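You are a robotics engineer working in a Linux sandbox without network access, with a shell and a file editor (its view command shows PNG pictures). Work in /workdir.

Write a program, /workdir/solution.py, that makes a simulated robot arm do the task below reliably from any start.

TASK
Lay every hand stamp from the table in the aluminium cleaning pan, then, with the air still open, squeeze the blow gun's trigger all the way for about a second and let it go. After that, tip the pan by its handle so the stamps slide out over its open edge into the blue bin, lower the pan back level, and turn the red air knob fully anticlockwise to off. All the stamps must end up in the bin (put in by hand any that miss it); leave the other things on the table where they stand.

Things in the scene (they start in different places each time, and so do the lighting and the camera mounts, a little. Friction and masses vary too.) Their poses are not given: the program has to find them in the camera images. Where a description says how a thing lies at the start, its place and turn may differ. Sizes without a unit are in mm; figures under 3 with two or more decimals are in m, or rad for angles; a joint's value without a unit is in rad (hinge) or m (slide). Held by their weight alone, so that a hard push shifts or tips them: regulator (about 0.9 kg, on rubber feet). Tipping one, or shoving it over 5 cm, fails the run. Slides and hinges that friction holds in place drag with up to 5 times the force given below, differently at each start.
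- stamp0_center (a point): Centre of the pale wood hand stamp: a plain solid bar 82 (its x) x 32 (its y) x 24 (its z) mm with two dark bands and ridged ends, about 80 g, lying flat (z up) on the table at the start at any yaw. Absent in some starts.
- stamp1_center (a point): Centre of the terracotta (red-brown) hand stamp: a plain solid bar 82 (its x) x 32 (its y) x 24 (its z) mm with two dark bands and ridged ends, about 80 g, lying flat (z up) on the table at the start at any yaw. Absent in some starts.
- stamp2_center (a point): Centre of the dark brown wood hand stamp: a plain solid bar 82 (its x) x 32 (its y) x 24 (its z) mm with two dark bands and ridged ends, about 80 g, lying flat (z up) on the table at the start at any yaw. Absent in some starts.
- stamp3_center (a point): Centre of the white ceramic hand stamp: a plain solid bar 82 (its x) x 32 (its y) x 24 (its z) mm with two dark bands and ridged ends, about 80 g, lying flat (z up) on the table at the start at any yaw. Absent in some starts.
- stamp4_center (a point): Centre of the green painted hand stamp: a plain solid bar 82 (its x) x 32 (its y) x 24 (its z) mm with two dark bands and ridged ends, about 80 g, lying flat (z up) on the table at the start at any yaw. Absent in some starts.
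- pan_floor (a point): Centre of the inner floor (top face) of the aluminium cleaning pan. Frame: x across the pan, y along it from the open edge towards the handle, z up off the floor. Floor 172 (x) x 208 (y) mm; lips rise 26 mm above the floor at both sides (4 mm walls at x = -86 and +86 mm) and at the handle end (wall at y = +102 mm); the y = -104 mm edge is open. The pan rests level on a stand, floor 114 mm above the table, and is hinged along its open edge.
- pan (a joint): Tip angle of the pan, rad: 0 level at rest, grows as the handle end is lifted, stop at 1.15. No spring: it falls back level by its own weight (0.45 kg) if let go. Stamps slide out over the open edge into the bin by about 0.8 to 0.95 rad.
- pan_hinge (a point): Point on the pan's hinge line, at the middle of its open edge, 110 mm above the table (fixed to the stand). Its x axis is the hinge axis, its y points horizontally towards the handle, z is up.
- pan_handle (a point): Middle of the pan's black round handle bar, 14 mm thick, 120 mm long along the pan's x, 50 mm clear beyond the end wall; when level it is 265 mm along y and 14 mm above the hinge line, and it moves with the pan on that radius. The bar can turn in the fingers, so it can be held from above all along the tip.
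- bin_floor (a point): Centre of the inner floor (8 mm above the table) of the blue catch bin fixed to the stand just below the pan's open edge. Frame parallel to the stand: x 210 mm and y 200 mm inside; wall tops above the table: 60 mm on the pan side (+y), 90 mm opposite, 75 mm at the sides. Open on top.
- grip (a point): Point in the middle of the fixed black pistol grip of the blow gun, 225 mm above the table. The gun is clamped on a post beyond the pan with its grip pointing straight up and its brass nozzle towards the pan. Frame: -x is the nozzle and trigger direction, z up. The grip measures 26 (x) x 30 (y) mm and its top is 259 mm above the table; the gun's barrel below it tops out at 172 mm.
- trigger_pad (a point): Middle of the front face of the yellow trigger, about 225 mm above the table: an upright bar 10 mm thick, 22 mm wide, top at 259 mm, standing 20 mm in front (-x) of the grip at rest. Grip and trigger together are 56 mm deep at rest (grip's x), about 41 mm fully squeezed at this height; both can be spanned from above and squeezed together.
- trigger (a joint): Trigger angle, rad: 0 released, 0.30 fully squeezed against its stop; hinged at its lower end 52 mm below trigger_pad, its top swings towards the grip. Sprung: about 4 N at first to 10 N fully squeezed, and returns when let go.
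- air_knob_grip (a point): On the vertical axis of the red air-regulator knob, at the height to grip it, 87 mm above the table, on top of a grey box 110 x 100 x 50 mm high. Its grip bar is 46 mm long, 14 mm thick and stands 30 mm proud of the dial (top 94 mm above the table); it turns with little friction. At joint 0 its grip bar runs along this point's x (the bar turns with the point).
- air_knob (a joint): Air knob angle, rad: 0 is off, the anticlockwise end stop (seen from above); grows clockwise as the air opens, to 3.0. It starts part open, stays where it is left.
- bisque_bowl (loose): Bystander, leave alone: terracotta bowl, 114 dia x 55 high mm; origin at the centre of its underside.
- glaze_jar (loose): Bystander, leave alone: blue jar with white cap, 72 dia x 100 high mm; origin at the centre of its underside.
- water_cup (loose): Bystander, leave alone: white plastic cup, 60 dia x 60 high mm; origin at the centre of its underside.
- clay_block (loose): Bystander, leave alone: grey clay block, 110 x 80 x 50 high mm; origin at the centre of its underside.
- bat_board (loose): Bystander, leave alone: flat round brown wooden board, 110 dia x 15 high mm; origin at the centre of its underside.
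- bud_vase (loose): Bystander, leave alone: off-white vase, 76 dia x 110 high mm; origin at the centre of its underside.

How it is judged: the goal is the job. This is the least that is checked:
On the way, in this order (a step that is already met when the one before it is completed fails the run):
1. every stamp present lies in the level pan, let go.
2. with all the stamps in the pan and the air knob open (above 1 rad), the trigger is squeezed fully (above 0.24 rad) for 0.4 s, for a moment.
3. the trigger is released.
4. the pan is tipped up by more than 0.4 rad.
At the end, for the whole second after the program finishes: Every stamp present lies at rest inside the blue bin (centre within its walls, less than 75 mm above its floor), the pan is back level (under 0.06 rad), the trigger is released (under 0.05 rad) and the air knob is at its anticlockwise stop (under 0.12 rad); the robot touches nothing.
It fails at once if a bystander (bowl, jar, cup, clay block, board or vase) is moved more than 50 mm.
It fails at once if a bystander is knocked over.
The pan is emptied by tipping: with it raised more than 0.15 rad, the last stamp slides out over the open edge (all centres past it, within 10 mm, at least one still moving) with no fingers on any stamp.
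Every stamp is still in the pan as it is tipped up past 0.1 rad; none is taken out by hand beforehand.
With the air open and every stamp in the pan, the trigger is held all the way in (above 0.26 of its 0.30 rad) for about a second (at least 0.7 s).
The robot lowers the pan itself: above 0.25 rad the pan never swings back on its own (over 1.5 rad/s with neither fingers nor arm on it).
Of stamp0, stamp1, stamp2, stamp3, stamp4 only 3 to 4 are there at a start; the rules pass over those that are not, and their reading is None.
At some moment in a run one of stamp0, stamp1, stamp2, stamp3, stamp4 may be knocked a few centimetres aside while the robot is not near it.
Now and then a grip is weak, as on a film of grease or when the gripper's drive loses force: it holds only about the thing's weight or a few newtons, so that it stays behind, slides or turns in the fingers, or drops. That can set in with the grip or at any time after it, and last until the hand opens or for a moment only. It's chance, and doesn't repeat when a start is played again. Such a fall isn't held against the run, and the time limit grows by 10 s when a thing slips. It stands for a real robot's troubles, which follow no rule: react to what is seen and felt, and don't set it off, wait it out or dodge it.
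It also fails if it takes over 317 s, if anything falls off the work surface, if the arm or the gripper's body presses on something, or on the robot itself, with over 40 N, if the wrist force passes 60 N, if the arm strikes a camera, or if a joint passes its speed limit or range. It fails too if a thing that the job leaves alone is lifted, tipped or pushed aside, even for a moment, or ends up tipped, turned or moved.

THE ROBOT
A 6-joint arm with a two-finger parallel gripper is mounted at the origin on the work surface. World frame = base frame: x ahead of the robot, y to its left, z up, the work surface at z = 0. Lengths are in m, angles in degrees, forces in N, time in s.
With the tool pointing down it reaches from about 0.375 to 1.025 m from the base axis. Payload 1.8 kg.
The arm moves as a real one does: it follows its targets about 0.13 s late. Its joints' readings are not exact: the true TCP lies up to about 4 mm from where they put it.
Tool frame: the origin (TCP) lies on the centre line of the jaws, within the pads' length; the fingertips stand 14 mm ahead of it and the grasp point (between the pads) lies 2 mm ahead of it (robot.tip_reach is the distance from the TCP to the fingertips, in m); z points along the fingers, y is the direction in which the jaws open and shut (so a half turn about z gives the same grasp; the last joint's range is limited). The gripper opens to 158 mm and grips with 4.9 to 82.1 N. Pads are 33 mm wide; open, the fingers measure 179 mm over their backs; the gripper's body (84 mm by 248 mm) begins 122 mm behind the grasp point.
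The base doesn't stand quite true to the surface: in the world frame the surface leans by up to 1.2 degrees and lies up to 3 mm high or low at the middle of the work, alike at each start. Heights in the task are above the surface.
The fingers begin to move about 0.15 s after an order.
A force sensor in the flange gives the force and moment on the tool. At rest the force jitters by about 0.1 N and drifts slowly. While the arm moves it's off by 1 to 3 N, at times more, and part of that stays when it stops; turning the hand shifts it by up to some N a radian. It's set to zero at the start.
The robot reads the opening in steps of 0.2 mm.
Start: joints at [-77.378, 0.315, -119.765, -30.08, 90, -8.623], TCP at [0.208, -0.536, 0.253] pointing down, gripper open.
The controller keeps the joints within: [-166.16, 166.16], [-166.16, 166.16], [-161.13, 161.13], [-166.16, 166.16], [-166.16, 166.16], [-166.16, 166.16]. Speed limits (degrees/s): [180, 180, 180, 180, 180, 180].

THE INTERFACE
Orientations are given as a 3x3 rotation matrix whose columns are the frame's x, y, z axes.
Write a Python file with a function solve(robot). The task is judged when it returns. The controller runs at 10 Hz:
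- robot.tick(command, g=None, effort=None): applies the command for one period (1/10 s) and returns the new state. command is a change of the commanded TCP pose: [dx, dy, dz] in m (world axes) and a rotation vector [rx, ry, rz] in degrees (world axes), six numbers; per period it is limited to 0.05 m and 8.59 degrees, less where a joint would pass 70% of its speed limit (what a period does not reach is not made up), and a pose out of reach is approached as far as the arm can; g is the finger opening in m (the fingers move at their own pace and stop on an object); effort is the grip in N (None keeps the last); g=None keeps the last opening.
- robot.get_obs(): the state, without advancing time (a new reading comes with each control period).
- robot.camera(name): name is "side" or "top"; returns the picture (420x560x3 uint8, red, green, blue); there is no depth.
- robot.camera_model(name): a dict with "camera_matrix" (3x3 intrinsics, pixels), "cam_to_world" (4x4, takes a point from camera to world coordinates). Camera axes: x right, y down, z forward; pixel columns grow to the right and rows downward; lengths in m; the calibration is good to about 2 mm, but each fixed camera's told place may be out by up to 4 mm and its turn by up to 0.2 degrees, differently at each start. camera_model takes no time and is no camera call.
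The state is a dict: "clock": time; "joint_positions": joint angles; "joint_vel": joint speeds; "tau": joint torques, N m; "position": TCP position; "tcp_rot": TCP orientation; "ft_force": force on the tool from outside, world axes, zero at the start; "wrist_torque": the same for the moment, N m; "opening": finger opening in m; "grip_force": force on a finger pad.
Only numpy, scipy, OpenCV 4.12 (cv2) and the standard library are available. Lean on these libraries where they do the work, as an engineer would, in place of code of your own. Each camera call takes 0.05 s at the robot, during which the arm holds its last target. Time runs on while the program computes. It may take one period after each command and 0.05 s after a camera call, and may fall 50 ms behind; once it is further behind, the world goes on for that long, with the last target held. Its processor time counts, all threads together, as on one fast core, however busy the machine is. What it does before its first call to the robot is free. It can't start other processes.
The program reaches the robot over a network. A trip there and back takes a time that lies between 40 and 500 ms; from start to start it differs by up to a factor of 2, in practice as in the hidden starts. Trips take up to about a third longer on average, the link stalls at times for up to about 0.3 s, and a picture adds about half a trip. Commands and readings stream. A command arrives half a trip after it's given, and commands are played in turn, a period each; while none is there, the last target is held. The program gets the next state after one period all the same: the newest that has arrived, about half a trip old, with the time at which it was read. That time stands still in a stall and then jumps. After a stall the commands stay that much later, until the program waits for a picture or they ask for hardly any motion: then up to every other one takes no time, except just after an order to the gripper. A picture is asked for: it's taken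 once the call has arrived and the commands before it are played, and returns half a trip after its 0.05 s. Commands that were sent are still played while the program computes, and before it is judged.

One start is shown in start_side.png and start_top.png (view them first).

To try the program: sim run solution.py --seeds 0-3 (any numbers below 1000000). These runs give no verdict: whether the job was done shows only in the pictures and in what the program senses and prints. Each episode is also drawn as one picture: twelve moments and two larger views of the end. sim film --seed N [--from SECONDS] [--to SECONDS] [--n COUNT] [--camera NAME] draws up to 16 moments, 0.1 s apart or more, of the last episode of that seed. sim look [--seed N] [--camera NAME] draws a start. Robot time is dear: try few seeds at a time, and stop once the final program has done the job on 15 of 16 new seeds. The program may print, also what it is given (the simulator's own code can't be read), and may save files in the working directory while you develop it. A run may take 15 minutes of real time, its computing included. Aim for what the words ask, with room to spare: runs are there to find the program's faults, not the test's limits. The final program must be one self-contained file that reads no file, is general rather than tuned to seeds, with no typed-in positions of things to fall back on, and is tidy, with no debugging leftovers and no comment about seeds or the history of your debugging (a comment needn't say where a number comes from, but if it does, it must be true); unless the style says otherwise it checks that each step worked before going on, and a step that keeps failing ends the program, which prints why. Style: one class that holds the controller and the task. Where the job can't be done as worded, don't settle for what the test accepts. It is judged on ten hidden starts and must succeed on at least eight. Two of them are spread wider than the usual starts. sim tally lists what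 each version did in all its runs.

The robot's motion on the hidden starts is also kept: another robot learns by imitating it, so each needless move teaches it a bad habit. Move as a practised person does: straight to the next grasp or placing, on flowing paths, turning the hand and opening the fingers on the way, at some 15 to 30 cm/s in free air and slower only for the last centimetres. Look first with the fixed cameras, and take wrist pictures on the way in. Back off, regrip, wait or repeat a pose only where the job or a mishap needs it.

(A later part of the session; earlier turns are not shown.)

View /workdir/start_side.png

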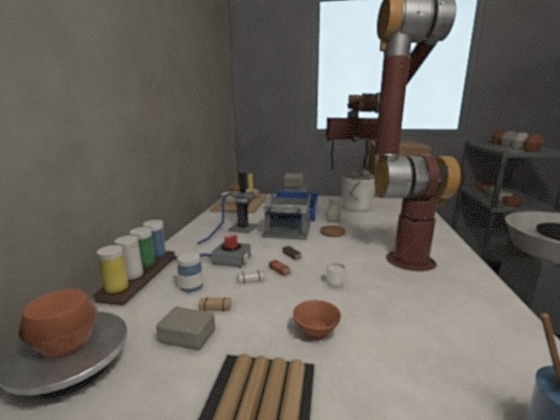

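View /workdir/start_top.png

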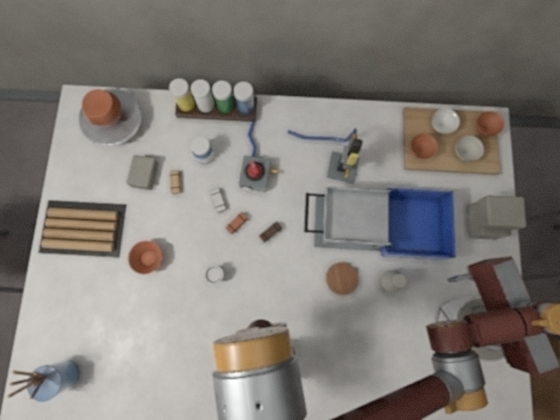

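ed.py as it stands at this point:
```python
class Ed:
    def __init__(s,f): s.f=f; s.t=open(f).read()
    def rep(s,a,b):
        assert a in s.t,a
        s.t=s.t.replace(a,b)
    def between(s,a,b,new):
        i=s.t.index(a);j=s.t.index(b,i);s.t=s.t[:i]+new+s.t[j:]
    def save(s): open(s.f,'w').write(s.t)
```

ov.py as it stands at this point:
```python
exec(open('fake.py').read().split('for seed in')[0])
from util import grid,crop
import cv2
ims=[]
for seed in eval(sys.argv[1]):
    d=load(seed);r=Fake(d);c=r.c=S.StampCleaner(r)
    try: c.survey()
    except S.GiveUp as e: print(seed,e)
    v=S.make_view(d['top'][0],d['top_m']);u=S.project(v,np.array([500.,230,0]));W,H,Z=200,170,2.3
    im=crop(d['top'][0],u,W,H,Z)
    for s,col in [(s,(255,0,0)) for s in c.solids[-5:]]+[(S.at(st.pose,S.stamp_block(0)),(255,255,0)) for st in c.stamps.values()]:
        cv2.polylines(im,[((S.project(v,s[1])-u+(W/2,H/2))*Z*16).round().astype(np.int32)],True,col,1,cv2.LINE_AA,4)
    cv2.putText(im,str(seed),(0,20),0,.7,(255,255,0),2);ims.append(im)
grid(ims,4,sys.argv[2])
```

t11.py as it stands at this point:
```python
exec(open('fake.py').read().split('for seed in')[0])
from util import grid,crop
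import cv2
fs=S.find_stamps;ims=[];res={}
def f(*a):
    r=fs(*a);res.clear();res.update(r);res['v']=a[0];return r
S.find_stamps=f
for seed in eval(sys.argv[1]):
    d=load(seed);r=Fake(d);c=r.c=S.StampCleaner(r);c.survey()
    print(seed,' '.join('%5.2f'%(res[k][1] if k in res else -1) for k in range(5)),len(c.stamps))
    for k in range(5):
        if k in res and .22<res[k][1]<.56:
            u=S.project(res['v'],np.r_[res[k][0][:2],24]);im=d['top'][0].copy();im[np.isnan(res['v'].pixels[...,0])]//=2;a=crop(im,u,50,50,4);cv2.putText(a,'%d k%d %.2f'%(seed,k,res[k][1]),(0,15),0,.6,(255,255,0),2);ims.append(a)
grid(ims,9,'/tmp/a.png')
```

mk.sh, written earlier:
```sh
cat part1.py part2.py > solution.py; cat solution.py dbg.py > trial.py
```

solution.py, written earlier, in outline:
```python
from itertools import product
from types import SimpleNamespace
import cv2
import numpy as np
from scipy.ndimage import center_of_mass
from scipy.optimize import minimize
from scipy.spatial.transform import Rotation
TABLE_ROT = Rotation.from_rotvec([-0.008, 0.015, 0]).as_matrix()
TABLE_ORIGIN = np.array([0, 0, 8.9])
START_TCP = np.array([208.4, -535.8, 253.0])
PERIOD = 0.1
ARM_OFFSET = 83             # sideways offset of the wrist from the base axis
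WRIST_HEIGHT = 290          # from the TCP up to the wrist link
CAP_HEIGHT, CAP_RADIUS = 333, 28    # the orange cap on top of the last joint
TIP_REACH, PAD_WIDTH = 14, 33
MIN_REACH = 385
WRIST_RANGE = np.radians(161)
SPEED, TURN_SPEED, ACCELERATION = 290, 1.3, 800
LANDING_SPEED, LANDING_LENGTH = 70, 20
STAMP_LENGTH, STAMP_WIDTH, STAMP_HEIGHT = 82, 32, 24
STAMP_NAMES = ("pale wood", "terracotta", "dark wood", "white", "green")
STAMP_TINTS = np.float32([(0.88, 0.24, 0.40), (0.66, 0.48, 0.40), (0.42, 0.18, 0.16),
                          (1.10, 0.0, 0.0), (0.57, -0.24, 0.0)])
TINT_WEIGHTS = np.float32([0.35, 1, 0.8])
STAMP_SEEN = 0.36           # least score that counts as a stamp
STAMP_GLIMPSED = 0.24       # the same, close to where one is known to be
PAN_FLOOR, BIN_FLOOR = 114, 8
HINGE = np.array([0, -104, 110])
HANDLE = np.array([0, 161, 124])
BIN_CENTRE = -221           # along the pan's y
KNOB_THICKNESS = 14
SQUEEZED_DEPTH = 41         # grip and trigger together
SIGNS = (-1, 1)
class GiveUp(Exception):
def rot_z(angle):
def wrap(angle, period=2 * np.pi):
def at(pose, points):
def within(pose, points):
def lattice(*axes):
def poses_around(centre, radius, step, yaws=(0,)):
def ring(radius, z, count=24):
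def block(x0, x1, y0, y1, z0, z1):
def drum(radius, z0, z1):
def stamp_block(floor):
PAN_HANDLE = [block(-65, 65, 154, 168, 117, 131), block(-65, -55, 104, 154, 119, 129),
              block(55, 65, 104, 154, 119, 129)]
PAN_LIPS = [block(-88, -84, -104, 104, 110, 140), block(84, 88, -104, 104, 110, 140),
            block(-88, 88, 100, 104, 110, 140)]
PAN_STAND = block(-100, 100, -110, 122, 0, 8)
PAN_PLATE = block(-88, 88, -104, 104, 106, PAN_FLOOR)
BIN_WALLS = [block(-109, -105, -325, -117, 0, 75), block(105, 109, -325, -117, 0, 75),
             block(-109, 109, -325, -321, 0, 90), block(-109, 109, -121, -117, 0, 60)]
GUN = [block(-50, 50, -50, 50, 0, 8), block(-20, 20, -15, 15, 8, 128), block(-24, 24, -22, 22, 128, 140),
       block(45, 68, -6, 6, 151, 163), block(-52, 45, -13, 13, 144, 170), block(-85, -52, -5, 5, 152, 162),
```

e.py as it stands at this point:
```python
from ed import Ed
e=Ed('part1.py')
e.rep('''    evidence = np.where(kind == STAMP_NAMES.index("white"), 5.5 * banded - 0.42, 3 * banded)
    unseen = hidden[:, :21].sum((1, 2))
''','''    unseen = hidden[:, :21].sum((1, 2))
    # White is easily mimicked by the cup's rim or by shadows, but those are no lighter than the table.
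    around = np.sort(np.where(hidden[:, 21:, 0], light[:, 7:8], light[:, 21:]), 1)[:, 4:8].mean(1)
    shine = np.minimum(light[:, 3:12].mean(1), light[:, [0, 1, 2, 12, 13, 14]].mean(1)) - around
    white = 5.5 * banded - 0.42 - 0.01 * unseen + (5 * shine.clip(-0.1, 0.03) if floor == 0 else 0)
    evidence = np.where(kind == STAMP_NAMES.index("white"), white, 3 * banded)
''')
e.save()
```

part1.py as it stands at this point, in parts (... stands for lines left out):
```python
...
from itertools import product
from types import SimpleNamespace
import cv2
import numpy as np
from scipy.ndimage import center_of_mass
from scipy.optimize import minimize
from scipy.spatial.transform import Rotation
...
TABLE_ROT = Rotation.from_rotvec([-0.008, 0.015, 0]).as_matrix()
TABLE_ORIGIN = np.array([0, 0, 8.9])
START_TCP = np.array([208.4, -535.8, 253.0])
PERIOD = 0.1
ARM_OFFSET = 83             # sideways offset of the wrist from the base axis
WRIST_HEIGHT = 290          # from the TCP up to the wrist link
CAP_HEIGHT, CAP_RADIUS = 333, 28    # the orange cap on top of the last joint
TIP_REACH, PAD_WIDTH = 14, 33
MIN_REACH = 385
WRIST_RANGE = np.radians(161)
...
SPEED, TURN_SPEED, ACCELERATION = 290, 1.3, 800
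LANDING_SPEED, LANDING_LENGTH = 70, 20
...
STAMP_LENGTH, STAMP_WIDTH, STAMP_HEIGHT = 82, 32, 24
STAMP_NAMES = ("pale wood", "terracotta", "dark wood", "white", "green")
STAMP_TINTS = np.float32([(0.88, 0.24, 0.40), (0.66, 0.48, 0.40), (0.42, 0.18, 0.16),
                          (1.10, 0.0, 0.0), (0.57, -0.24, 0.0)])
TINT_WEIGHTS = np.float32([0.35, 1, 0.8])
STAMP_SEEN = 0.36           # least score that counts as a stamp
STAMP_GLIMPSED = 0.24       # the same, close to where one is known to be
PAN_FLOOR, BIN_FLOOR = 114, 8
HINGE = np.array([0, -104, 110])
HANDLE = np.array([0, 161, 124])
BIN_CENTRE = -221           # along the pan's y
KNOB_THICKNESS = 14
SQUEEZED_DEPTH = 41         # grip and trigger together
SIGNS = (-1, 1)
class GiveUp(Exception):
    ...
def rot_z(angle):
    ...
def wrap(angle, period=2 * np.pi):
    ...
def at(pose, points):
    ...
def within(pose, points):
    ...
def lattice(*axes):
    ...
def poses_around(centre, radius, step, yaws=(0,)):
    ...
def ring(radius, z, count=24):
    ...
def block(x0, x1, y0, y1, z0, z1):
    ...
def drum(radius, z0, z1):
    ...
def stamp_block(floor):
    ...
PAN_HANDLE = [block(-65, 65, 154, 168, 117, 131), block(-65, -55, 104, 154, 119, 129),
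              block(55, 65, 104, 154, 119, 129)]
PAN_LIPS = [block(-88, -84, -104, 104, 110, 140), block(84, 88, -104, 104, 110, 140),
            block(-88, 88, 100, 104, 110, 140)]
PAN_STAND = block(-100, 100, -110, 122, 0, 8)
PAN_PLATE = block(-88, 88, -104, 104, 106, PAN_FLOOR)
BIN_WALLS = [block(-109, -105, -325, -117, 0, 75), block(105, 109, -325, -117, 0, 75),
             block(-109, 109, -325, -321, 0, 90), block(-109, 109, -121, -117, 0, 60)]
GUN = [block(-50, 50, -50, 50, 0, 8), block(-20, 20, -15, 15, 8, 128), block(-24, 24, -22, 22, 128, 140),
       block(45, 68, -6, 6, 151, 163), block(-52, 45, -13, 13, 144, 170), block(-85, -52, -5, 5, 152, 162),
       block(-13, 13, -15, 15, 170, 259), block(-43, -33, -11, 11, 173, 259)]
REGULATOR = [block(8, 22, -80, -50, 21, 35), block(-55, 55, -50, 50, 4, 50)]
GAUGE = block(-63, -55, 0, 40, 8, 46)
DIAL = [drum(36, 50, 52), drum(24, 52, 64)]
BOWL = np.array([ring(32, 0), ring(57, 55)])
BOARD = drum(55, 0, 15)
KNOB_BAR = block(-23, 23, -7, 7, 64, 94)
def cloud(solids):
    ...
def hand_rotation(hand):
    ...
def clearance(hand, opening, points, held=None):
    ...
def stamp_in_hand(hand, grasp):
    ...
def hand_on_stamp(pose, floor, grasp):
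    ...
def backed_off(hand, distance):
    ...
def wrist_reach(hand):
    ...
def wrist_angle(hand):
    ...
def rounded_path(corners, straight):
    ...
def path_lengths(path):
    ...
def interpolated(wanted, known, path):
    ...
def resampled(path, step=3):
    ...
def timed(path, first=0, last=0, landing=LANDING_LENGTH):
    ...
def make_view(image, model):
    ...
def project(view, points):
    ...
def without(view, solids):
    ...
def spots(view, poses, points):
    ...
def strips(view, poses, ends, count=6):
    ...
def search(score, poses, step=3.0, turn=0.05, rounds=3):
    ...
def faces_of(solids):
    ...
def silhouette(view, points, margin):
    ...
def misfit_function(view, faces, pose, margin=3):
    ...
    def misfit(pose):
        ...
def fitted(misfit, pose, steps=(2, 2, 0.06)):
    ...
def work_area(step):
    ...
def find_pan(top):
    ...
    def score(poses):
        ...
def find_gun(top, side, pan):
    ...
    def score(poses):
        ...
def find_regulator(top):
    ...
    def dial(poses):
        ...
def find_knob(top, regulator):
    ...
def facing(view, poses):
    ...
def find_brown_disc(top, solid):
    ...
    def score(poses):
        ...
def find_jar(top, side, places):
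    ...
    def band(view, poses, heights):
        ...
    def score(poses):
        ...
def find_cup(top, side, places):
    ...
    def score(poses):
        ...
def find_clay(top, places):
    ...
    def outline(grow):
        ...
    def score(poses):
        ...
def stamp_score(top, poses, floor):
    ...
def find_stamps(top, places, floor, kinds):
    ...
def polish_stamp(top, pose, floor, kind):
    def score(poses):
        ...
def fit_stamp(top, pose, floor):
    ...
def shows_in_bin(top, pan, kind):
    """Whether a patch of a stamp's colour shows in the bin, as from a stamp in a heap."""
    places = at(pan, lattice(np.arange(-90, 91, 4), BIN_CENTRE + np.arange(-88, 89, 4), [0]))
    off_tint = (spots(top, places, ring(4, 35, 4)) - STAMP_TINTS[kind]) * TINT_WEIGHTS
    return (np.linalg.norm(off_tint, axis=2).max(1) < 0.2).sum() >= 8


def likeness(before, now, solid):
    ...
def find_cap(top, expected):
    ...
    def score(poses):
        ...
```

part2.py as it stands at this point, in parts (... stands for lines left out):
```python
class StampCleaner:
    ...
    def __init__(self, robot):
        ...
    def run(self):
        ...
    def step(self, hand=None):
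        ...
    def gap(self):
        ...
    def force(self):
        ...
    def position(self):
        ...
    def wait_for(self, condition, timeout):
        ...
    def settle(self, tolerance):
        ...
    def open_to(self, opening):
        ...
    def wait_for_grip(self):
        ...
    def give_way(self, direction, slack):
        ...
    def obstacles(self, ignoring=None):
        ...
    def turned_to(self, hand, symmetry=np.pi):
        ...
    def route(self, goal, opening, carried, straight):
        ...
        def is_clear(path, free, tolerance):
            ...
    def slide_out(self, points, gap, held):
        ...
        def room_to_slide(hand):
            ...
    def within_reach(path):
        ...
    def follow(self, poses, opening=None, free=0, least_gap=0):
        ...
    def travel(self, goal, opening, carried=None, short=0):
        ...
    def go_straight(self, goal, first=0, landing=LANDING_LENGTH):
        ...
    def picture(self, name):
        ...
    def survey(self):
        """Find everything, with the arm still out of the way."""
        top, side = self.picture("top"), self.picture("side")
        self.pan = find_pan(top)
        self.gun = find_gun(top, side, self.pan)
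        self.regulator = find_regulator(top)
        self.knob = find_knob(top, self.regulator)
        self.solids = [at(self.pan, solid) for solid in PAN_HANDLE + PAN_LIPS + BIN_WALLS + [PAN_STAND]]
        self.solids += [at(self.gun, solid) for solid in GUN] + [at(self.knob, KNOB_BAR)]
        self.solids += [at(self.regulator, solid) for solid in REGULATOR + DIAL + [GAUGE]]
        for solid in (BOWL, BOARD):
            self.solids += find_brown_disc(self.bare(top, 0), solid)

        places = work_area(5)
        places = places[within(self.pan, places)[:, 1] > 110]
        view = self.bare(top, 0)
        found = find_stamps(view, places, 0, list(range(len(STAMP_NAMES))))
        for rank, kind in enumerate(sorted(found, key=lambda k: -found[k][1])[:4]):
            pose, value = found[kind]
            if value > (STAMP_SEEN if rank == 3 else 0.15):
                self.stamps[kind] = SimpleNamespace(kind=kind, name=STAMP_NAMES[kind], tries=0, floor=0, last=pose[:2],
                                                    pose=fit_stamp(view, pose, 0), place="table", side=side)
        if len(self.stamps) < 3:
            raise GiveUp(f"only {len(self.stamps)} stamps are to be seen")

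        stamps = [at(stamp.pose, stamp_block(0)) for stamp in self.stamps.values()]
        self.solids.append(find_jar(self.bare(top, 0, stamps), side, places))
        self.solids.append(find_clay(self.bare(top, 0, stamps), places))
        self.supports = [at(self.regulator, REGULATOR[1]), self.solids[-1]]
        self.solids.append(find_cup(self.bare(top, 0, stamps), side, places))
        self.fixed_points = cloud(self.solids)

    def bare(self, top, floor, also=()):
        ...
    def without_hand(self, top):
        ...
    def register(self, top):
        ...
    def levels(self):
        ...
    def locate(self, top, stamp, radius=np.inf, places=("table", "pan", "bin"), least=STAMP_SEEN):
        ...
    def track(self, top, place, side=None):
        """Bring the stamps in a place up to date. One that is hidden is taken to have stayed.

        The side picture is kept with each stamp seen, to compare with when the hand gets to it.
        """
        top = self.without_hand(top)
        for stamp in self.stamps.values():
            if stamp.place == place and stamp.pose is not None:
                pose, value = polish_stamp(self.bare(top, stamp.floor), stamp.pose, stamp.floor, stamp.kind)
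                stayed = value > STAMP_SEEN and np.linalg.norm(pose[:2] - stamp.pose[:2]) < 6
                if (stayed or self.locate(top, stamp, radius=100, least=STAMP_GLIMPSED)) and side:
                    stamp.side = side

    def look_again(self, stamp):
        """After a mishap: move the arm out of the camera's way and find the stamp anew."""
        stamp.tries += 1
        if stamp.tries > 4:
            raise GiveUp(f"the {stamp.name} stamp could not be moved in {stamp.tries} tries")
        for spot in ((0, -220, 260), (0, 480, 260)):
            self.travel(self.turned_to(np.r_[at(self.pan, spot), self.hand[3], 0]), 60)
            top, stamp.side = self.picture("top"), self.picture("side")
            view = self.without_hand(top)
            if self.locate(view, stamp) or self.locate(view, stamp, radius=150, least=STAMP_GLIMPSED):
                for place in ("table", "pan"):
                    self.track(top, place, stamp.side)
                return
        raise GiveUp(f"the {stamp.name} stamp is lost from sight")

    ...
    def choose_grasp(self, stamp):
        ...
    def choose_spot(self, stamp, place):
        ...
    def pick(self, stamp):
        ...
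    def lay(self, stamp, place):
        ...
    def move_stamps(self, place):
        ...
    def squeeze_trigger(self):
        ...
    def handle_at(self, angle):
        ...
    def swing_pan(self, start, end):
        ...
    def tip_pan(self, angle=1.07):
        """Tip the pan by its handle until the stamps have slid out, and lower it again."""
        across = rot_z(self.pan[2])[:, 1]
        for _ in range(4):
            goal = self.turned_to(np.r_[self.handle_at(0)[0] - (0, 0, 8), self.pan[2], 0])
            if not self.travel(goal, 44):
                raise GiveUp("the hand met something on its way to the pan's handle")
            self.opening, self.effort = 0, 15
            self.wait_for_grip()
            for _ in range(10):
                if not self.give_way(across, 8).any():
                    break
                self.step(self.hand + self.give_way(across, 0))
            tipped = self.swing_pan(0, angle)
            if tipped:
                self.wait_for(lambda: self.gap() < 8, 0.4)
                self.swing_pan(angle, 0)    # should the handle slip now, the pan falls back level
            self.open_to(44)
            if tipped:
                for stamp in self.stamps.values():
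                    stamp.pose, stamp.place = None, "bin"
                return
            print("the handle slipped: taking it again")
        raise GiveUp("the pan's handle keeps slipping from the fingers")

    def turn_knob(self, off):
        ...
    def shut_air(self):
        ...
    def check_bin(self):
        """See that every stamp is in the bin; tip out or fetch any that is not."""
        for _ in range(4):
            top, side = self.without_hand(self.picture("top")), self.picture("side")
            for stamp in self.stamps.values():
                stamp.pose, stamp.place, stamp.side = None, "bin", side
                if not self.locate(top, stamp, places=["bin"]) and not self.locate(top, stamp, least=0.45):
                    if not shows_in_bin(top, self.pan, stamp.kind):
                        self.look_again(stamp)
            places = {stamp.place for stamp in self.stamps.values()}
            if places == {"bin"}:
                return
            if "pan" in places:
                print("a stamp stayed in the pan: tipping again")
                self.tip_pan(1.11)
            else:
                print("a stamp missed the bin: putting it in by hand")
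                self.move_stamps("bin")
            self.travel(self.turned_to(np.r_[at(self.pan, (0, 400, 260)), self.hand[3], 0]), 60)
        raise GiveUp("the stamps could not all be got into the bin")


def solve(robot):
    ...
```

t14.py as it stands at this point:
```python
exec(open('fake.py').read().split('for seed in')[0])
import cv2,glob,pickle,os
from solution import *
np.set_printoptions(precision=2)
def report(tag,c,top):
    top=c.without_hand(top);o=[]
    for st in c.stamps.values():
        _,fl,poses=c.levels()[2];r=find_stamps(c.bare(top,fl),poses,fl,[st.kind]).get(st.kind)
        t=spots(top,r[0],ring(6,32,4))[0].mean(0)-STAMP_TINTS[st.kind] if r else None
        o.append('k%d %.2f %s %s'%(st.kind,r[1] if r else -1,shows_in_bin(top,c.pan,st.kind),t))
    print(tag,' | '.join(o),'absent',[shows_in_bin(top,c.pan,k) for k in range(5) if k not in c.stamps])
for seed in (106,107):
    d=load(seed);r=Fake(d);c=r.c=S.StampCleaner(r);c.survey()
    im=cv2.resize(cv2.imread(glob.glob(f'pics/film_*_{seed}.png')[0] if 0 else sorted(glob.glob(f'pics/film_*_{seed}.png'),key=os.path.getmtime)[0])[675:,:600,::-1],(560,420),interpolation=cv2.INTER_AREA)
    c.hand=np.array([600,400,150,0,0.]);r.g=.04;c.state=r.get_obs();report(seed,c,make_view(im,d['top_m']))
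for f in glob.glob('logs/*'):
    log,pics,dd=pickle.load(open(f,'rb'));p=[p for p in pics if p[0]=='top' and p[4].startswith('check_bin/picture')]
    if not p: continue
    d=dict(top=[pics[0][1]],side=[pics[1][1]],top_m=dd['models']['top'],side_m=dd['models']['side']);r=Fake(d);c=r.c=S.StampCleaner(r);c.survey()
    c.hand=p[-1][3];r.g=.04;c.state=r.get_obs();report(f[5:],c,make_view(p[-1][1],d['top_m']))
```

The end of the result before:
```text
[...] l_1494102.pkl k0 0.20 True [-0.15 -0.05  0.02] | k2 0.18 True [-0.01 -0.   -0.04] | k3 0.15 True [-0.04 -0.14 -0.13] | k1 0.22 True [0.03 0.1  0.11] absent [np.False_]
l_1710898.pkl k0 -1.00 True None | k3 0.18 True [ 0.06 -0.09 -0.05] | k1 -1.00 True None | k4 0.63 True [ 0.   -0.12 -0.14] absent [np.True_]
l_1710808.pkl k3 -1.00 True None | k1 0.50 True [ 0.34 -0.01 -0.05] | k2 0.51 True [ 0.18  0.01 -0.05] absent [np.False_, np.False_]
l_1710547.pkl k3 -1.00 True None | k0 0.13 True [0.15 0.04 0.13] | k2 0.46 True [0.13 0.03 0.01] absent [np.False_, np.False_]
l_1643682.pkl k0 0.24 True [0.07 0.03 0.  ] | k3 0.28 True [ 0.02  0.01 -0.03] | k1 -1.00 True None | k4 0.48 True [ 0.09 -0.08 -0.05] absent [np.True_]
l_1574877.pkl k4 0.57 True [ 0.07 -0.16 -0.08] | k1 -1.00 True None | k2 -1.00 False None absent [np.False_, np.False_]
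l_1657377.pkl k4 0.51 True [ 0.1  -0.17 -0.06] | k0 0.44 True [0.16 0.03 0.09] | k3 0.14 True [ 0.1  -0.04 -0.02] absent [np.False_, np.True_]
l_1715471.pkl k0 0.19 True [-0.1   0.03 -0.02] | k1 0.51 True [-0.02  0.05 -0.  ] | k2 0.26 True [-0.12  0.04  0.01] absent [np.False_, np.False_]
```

```bash
cd /workdir && cat > e.py <<'E'
from ed import Ed
e=Ed('part1.py')
e.rep("(5 * shine.clip(-0.1, 0.03) if floor == 0 else 0)","((5 * shine - 0.05).clip(-0.5, 0.1) if floor == 0 else 0)")
e.between("    off_tint = (spots(top, places, ring(4, 35, 4))","    return (np.linalg.norm(off_tint, axis=2).max(1)",'''    seen = spots(top, places, ring(4, 35, 4))
    lighting = (seen[..., :1] / STAMP_TINTS[kind, 0]).clip(0.75, 1.5)
    off_tint = (seen / lighting - STAMP_TINTS[kind]) * TINT_WEIGHTS
''')
e.save()
e=Ed('part2.py')
e.between("            for stamp in self.stamps.values():\n                stamp.pose, stamp.place, stamp.side = None","            if \"pan\" in places:",'''            unseen = []
            for stamp in self.stamps.values():
                stamp.pose, stamp.place, stamp.side = None, "bin", side
                if not (self.locate(top, stamp, places=["bin"]) or self.locate(top, stamp, least=0.45)
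                        or shows_in_bin(top, self.pan, stamp.kind)):
                    unseen.append(stamp.name)
            places = {stamp.place for stamp in self.stamps.values()}
            if places == {"bin"} and unseen:
                raise GiveUp(f"the {unseen[0]} stamp has left the pan but is to be seen nowhere")
            if places == {"bin"}:
                return
''')
e.save()
E
python3 e.py; sh mk.sh; export OPENBLAS_NUM_THREADS=1; python3 t14.py | sed 's/\[[-0-9. ]*\]//g;s/None//g'
cat > t15.py <<'E'
exec(open('fake.py').read().split('for seed in')[0])
from solution import *
o=[]
for seed in [*range(32),105,106,107,*range(200,240)]:
    d=load(seed);r=Fake(d);c=r.c=S.StampCleaner(r);c.survey();top=make_view(d['top'][0],d['top_m'])
    top=without(top,[at(st.pose,block(-45,45,-20,20,0,24)) for st in c.stamps.values()])
    for place,fl,poses in c.levels():
        for k,(p,v) in find_stamps(c.bare(top,fl),poses,fl,list(range(5))).items(): o.append((round(float(v),2),seed,k,place,fl,p[:2].round()))
for x in sorted(o,key=lambda x:-x[0])[:15]: print(x)
E
python3 t15.py
```

```text
106 k0 0.40 True  | k1 0.46 True  | k3 -1.00 True  | k2 0.48 True  absent [np.False_]
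107 k4 0.15 True  | k0 0.44 True  | k2 -1.00 True  | k1 -1.00 True  absent [np.False_]
l_1419673.pkl k0 0.16 True  | k4 -1.00 True  | k3 -1.00 True  | k1 -1.00 True  absent [np.True_]
l_1541243.pkl k0 -1.00 True  | k4 0.77 True  | k1 -1.00 True  absent [np.True_, np.False_]
l_1494102.pkl k0 0.20 True  | k2 0.18 True  | k3 0.15 True  | k1 0.22 True  absent [np.True_]
l_1710898.pkl k0 -1.00 True  | k3 0.18 True  | k1 -1.00 True  | k4 0.63 True  absent [np.True_]
l_1710808.pkl k3 -1.00 True  | k1 0.50 True  | k2 0.51 True  absent [np.True_, np.False_]
l_1710547.pkl k0 0.13 True  | k3 -1.00 True  | k2 0.46 True  absent [np.False_, np.True_]
l_1643682.pkl k0 0.24 True  | k3 0.28 True  | k1 -1.00 True  | k4 0.48 True  absent [np.True_]
l_1574877.pkl k4 0.57 True  | k1 -1.00 True  | k2 -1.00 True  absent [np.False_, np.False_]
l_1657377.pkl k4 0.51 True  | k0 0.44 True  | k3 0.14 True  absent [np.False_, np.True_]
l_1715471.pkl k0 0.19 True  | k1 0.51 True  | k2 0.26 True  absent [np.False_, np.False_]
(0.65, 222, 1, 'table', 0, array([605., -14.]))
(0.48, 232, 0, 'table', 0, array([ 688., -467.]))
(0.42, 220, 2, 'table', 0, array([ 738., -618.]))
(0.42, 230, 2, 'table', 0, array([ 258., -388.]))
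(0.4, 3, 3, 'table', 50, array([672., 226.]))
(0.4, 9, 2, 'table', 0, array([ 154., -665.]))
(0.38, 15, 2, 'table', 0, array([ 720., -628.]))
(0.38, 22, 0, 'table', 0, array([ 695., -469.]))
(0.38, 237, 2, 'table', 0, array([ 726., -616.]))
(0.37, 226, 2, 'table', 0, array([ 740., -618.]))
(0.37, 236, 0, 'table', 0, array([ 703., -465.]))
(0.36, 7, 0, 'table', 0, array([ 717., -460.]))
(0.36, 105, 4, 'table', 0, array([ 587., -243.]))
(0.36, 208, 3, 'table', 0, array([ 354., -183.]))
(0.36, 238, 1, 'table', 0, array([ 772., -494.]))
```

```bash
cd /workdir && export OPENBLAS_NUM_THREADS=1; python3 ov.py 'range(213,229)' /tmp/a.png; python3 ov.py 'range(229,240)' /tmp/b.png; cat > t16.py <<'E'
exec(open('fake.py').read().split('for seed in')[0])
o=[]
for seed in [*range(32),105,106,107,*range(200,240)]:
    d=load(seed);r=Fake(d);c=r.c=S.StampCleaner(r);c.survey()
    for st in c.stamps.values(): o.append([*st.pose[:2],*S.within(c.pan,st.pose),seed])
o=np.array(o);np.set_printoptions(precision=0);print(o.min(0),o.max(0));print(o[np.argsort(o[:,3])][:8]);print(o[np.argsort(o[:,1])][:5])
E
python3 t16.py
```

View /tmp/a.png

View /tmp/b.png

```text
[ 291.  -27. -216.  130.    0.] [638. 488. 238. 742. 239.]
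[[602.   2. 163. 130. 204.]
 [620.  38. 169. 135. 236.]
 [591.  13. 147. 155. 210.]
 [607.  -9. 100. 170. 218.]
 [617.  76. 171. 172. 239.]
 [594.  72. 142. 177.  20.]
 [461. 106.   5. 181. 237.]
 [572. 125. 140. 185.   7.]]
[[533. -27.  80. 191.   6.]
 [534. -10.  31. 241.   0.]
 [607.  -9. 100. 170. 218.]
 [549.  -4.  89. 191.  16.]
 [602.   2. 163. 130. 204.]]
```

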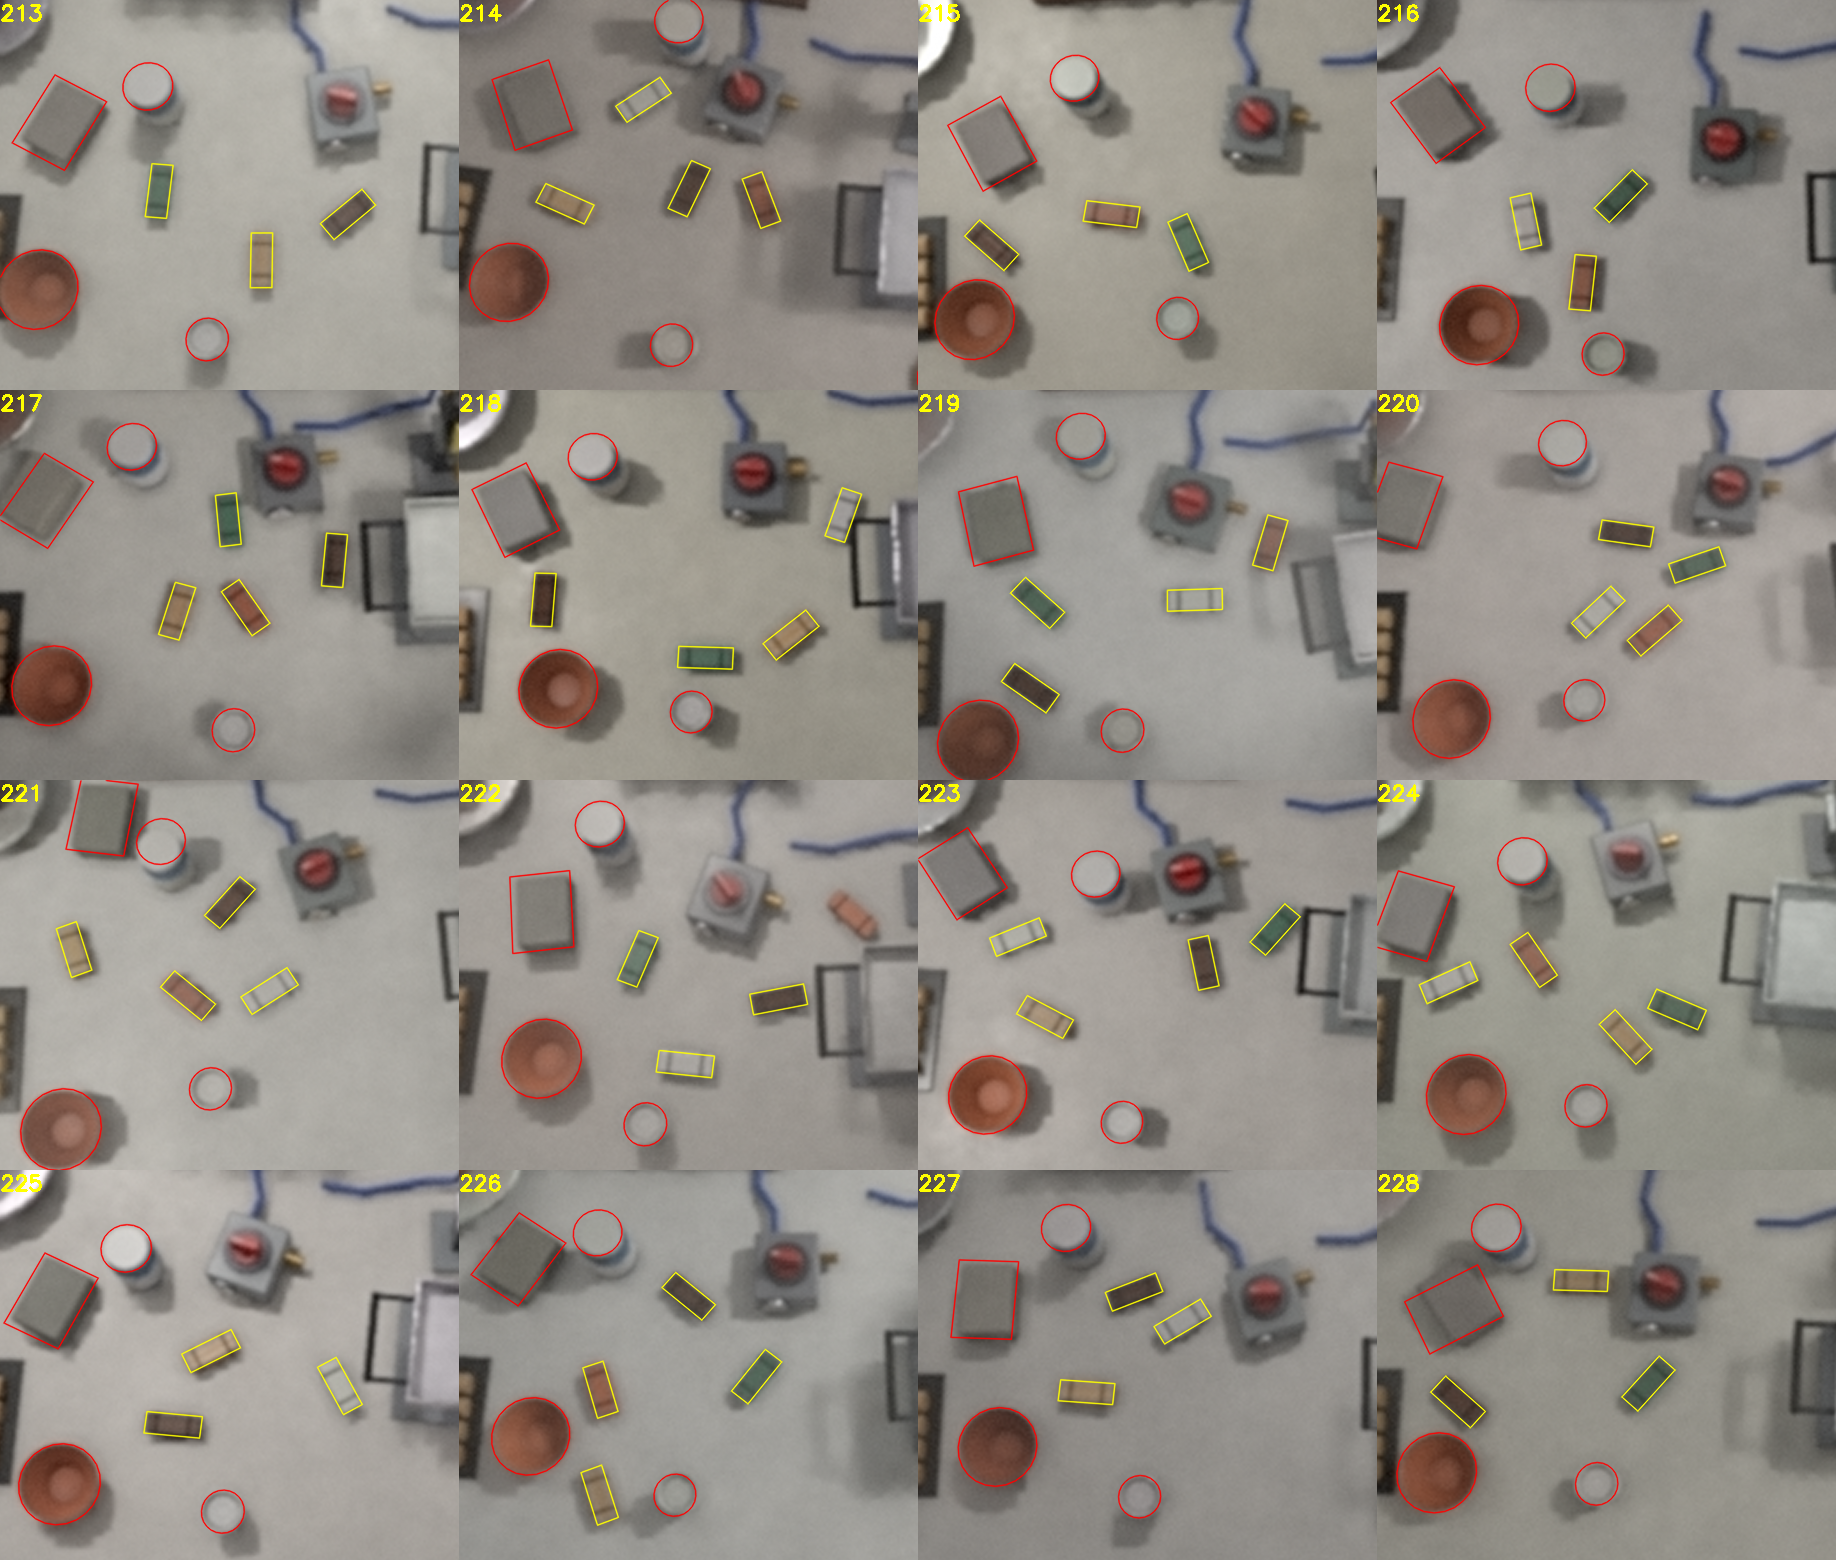

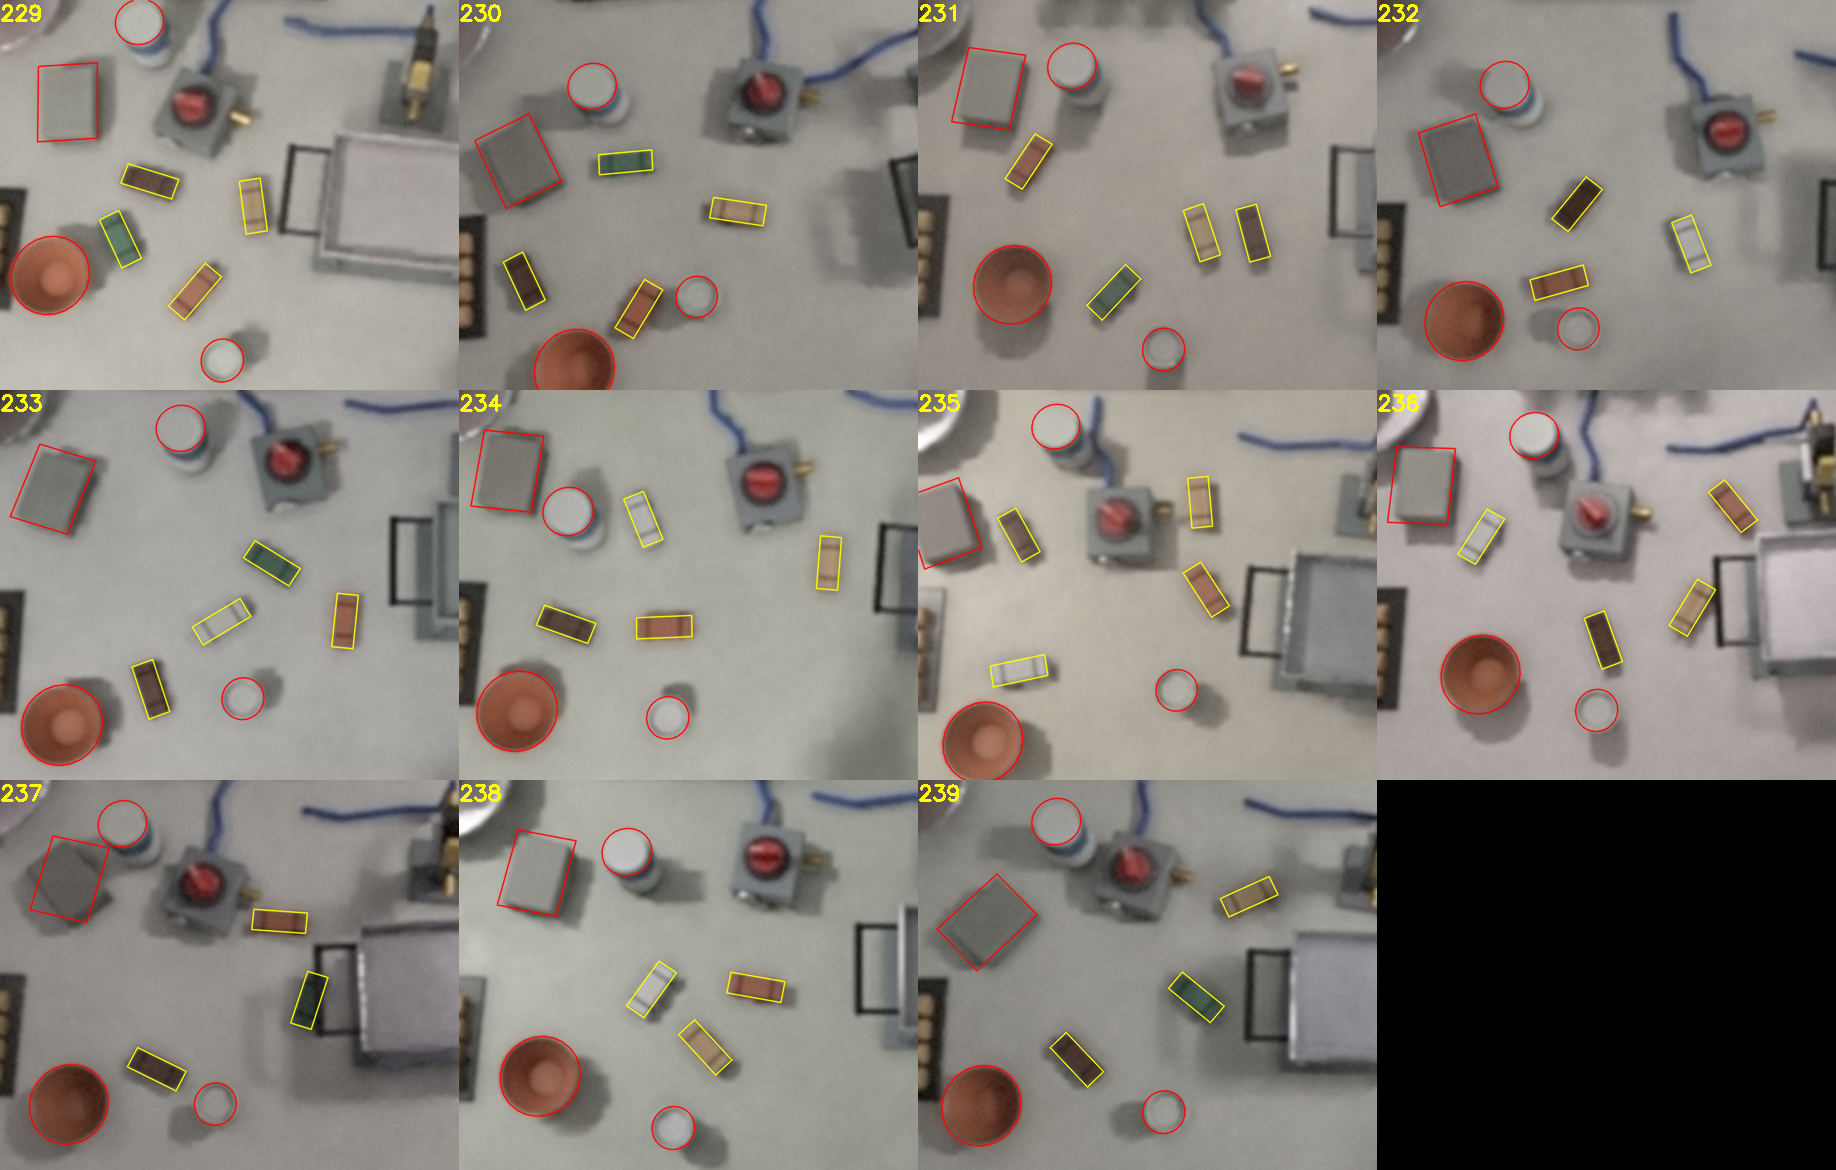

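```bash
cd /workdir && export OPENBLAS_NUM_THREADS=1; cat > e.py <<'E'
from ed import Ed
e=Ed('part2.py')
e.rep('''        places = places[within(self.pan, places)[:, 1] > 110]
        view = self.bare(top, 0)
        found = find_stamps(view, places, 0, list(range(len(STAMP_NAMES))))
''','''        along = within(self.pan, places)[:, 1]      # the loose things lie towards the pan's handle end
        view = self.bare(top, 0)
        found = find_stamps(view, places[along > -20], 0, list(range(len(STAMP_NAMES))))
''')
e.rep('''        stamps = [at(stamp.pose, stamp_block(0)) for stamp in self.stamps.values()]
''','''        places = places[along > 110]
        stamps = [at(stamp.pose, stamp_block(0)) for stamp in self.stamps.values()]
''')
e.rep('''            if self.locate(view, stamp) or self.locate(view, stamp, radius=150, least=STAMP_GLIMPSED):
''','''            if any(self.locate(view, stamp, radius, least=least)
                   for radius, least in ((250, STAMP_SEEN), (np.inf, STAMP_PLAIN), (150, STAMP_GLIMPSED))):
''')
e.rep("least=0.45)","least=STAMP_PLAIN)")
e.save()
e=Ed('part1.py')
e.rep("PAN_FLOOR, BIN_FLOOR =","STAMP_PLAIN = 0.52          # the same, anywhere on the table\nPAN_FLOOR, BIN_FLOOR =")
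e.save()
E
python3 e.py; sh mk.sh; python3 t11.py '[*range(32),105,106,107,*range(200,240)]' > /tmp/o; python3 - <<'E'
import numpy as np
A=np.loadtxt('/tmp/o');v=-np.sort(-A[:,1:6],1)
T=[(v[i,int(A[i,6])-1],A[i,0]) for i in range(len(A))];F=[(v[i,int(A[i,6])],A[i,0]) for i in range(len(A))]
print(np.array(sorted(T)[:6]).T,np.array(sorted(F)[-6:]).T)
E
python3 fake.py '[105,106,107,*range(200,240)]' pan
```

```text
[[  0.36   0.4    0.46   0.46   0.54   0.54]
 [208.   237.    15.   224.     6.   202.  ]] [[2.30e-01 2.30e-01 2.30e-01 2.30e-01 2.40e-01 2.40e-01]
 [1.90e+01 1.05e+02 2.32e+02 2.36e+02 6.00e+00 2.24e+02]]
105 t37 [0.029 7.417] r408 q155 cpu [0.88 0.15 0.08] [ p15 r99 >-36,62,0] [ s10 p15 r14 >36,22,0] [ p15 r99 >-36,-18,0]
106 t44 [0.029 7.337] r408 q159 cpu [0.94 0.36 0.14] [ p15 r21 >-36,62,0] [ p15 r24 >36,22,0] [ p15 r21 >-36,-18,0] [E p15 r31 >0,-58,0]
107 t42 [0.029 7.424] r408 q158 cpu [0.99 0.23 0.08] [E p15 r15 >-36,34,1] [ s10 p15 r17 >36,62,0] [ p15 r36 >36,6,0] [ p15 r46 >-36,-46,0]
200 t43 [0.029 7.251] r408 q158 cpu [1.04 0.35 0.16] [ p15 r20 >-36,62,0] [ p15 r41 >36,22,0] [E p15 r19 >-36,-18,1] [E p15 r25 >-36,54,1]
201 t37 [0.029 7.401] r408 q114 cpu [0.94 0.13 0.08] [ p15 r99 >-36,62,0] [ p15 r46 >36,22,0] [ p15 r76 >-36,-18,0]
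202 t44 [0.029 7.405] r408 q122 cpu [1.01 0.28 0.16] [ p15 r29 >-36,62,0] [ p15 r55 >36,22,0] [ p15 r13 >-36,-18,0] [ p15 r35 >36,-58,0]
203 t0 [0. 0.] r9000000000 q0 cpu [] [ s-10 t-0.2 p15 r13 GIVEUP there is no clear way for the hand
204 t41 [0.029 7.376] r402 q104 cpu [0.93 0.18 0.08] [ p15 r15 >-36,62,0] [E p15 r20 >36,34,1] [ p15 r20 >-36,6,0] [ p15 r31 >36,-46,0]
205 t47 [0.029 7.351] r408 q131 cpu [1.06 0.23 0.15] [ p15 r55 >-36,62,0] [ p15 r46 >36,22,0] [ s20 p15 r15 >-36,-18,0] [ p15 r26 >36,-58,0]
206 t36 [0.029 7.297] r408 q79 cpu [1.1  0.16 0.07] [ s10 p15 r17 >-36,62,0] [ p15 r99 >36,22,0] [E p15 r34 >-36,-18,1]
207 t38 [0.029 7.342] r404 q154 cpu [0.99 0.15 0.07] [ p15 r25 >-36,62,0] [ p15 r20 >36,22,0] [ p15 r24 >-36,-18,0]
208 t40 [0.029 7.413] r398 q154 cpu [1.36 0.42 0.42] [ p15 r21 >-36,62,0] [ p15 r26 >36,22,0] [ p15 r61 >-36,-18,0] [ hi p15 r3 >36,-58,0]
209 t44 [0.029 7.414] r408 q129 cpu [0.92 0.26 0.12] [ p15 r29 >-36,62,0] [ p15 r51 >36,22,0] [ p15 r41 >-36,-18,0] [ p15 r30 >36,-58,0]
210 t42 [0.029 7.371] r408 q116 cpu [1.03 0.25 0.13] [ p15 r11 >-36,62,0] [E p15 r16 >36,34,1] [ p15 r99 >-36,6,0] [ p15 r53 >36,-46,0]
211 t47 [0.029 7.406] r408 q138 cpu [1.09 0.34 0.16] [ p15 r28 >-36,62,0] [ p15 r53 >36,22,0] [ p15 r41 >-36,-18,0] [ p15 r82 >36,-58,0]
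212 t43 [0.029 7.392] r408 q160 cpu [0.95 0.3  0.28] [ s10 p15 r19 >-36,62,0] [ p15 r43 >36,22,0] [ p15 r50 >-36,-18,0] [ p15 r54 >36,-58,0]
213 t36 [0.029 7.444] r411 q103 cpu [0.98 0.14 0.07] [ p15 r26 >-36,62,0] [ p15 r99 >36,22,0] [ p15 r84 >-36,-18,0]
214 t44 [0.029 7.434] r411 q154 cpu [0.91 0.22 0.13] [ p15 r24 >-36,62,0] [ p15 r85 >36,22,0] [ p15 r48 >-36,-18,0] [ p15 r34 >36,-58,0]
215 t40 [0.029 7.448] r408 q138 cpu [0.93 0.18 0.07] [ p15 r41 >-36,62,0] [ p15 r90 >36,22,0] [ s10 p15 r17 >-36,-30,0]
216 t37 [0.029 7.428] r408 q115 cpu [0.84 0.14 0.08] [ p15 r74 >-36,62,0] [ p15 r43 >36,22,0] [ p15 r99 >-36,-18,0]
217 t42 [0.029 7.406] r436 q161 cpu [1.02 0.22 0.18] [E p15 r14 >-36,34,1] [ p15 r41 >36,62,0] [E p15 r29 >36,-18,1] [ p15 r99 >-36,-46,0]
218 t42 [0.029 7.409] r425 q154 cpu [1.   0.24 0.11] [E t-0.2 p15 r20 >-36,34,1] [ p15 r59 >36,62,0] [ p10 r10 >36,6,0] [ p15 r41 >-36,-46,0]
219 t43 [0.029 7.352] r408 q120 cpu [1.06 0.38 0.15] [ hi p15 r12 >-36,62,0] [ p15 r31 >36,22,0] [ p15 r33 >-36,-18,0] [E p15 r29 >0,-58,0]
220 t43 [0.029 7.369] r424 q104 cpu [1.04 0.29 0.16] [ s10 p15 r15 >-36,62,0] [ p15 r22 >36,22,0] [ p15 r44 >-36,-18,0] [ p15 r99 >36,-58,0]
221 t44 [0.029 7.31 ] r408 q111 cpu [0.95 0.27 0.14] [ p15 r61 >-36,62,0] [ p15 r31 >36,22,0] [ p15 r99 >-36,-18,0] [ p15 r99 >36,-58,0]
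222 t43 [0.029 7.408] r408 q154 cpu [1.05 0.27 0.16] [ p15 r12 >-36,62,0] [ p15 r22 >36,22,0] [ p15 r20 >-36,-18,0] [ p15 r40 >36,-58,0]
223 t44 [0.029 7.372] r465 q157 cpu [0.9  0.24 0.1 ] [E p15 r14 >-36,34,1] [ p15 r27 >36,62,0] [ p15 r34 >36,6,0] [ p15 r15 >-36,-46,0]
224 t43 [0.029 7.308] r408 q118 cpu [1.04 0.3  0.11] [ p15 r20 >-36,62,0] [ p15 r33 >36,22,0] [ p15 r44 >-36,-18,0] [E p15 r33 >0,-58,0]
225 t35 [0.029 7.249] r408 q116 cpu [1.01 0.08 0.07] [E p15 r13 >-36,34,1] [ p15 r50 >36,62,0] [ p15 r99 >36,6,0]
226 t44 [0.029 7.36 ] r408 q111 cpu [1.08 0.26 0.17] [ p15 r99 >-36,62,0] [ p15 r59 >36,22,0] [ s10 p15 r13 >-36,-30,0] [ p15 r36 >36,-70,0]
227 t37 [0.029 7.417] r425 q83 cpu [1.06 0.15 0.07] [ p15 r15 >-36,62,0] [ p15 r28 >36,22,0] [ p15 r47 >-36,-18,0]
228 t37 [0.029 7.428] r408 q113 cpu [1.02 0.2  0.08] [ p15 r35 >-36,62,0] [ p15 r57 >36,22,0] [ s10 p10 r13 >-36,-30,0]
229 t40 [0.029 7.339] r408 q153 cpu [0.84 0.23 0.07] [E p15 r16 >-36,34,1] [ p15 r32 >36,62,0] [ p15 r13 >36,6,0] [E p15 r37 >0,-34,0]
230 t46 [0.029 7.438] r408 q154 cpu [1.03 0.2  0.13] [ p15 r99 >-36,62,0] [ p15 r16 >36,22,0] [ p15 r17 >-36,-18,0] [ p15 r99 >36,-58,0]
231 t43 [0.029 7.415] r408 q145 cpu [1.01 0.3  0.17] [ p15 r13 >-36,62,0] [ p15 r99 >36,22,0] [ p15 r38 >-36,-18,0] [ s10 p15 r13 >36,-58,0]
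232 t36 [0.029 7.391] r408 q117 cpu [1.21 0.15 0.11] [ p15 r60 >-36,62,0] [ p15 r55 >36,22,0] [E p10 r15 >-36,-18,1]
233 t43 [0.029 7.367] r408 q138 cpu [0.94 0.23 0.13] [ hi p15 r12 >-36,62,0] [ p15 r30 >36,22,0] [ p15 r44 >-36,-18,0] [ p15 r22 >36,-58,0]
234 t43 [0.029 7.231] r452 q107 cpu [0.96 0.29 0.16] [ hi p15 r13 >-36,62,0] [ p15 r99 >36,22,0] [ p15 r35 >-36,-18,0] [ s-10 p10 r13 >36,-70,0]
235 t44 [0.029 7.402] r391 q154 cpu [1.07 0.28 0.1 ] [ s10 p15 r15 >36,62,0] [E p15 r35 >-36,34,1] [ s-10 p15 r12 >36,6,0] [E p15 r24 >0,-34,0]
236 t43 [0.029 7.399] r397 q161 cpu [1.17 0.29 0.13] [E t-0.4 p15 r26 >-36,34,1] [ t-0.2 p15 r11 >36,62,0] [ p15 r53 >36,6,0] [E p15 r39 >0,-34,0]
237 t36 [0.029 7.422] r373 q153 cpu [1.1  0.1  0.08] [E t-0.4 p15 r16 >36,34,1] [ p15 r16 >-36,62,0] [ p15 r25 >-36,6,0]
238 t35 [0.029 7.429] r408 q153 cpu [0.94 0.15 0.07] [ p15 r55 >-36,62,0] [ p15 r44 >36,22,0] [ p15 r99 >-36,-18,0]
239 t35 [0.029 7.304] r408 q157 cpu [0.97 0.11 0.05] [ hi p15 r12 >-36,62,0] [ p15 r18 >36,22,0] [ p15 r35 >-36,-18,0]
```

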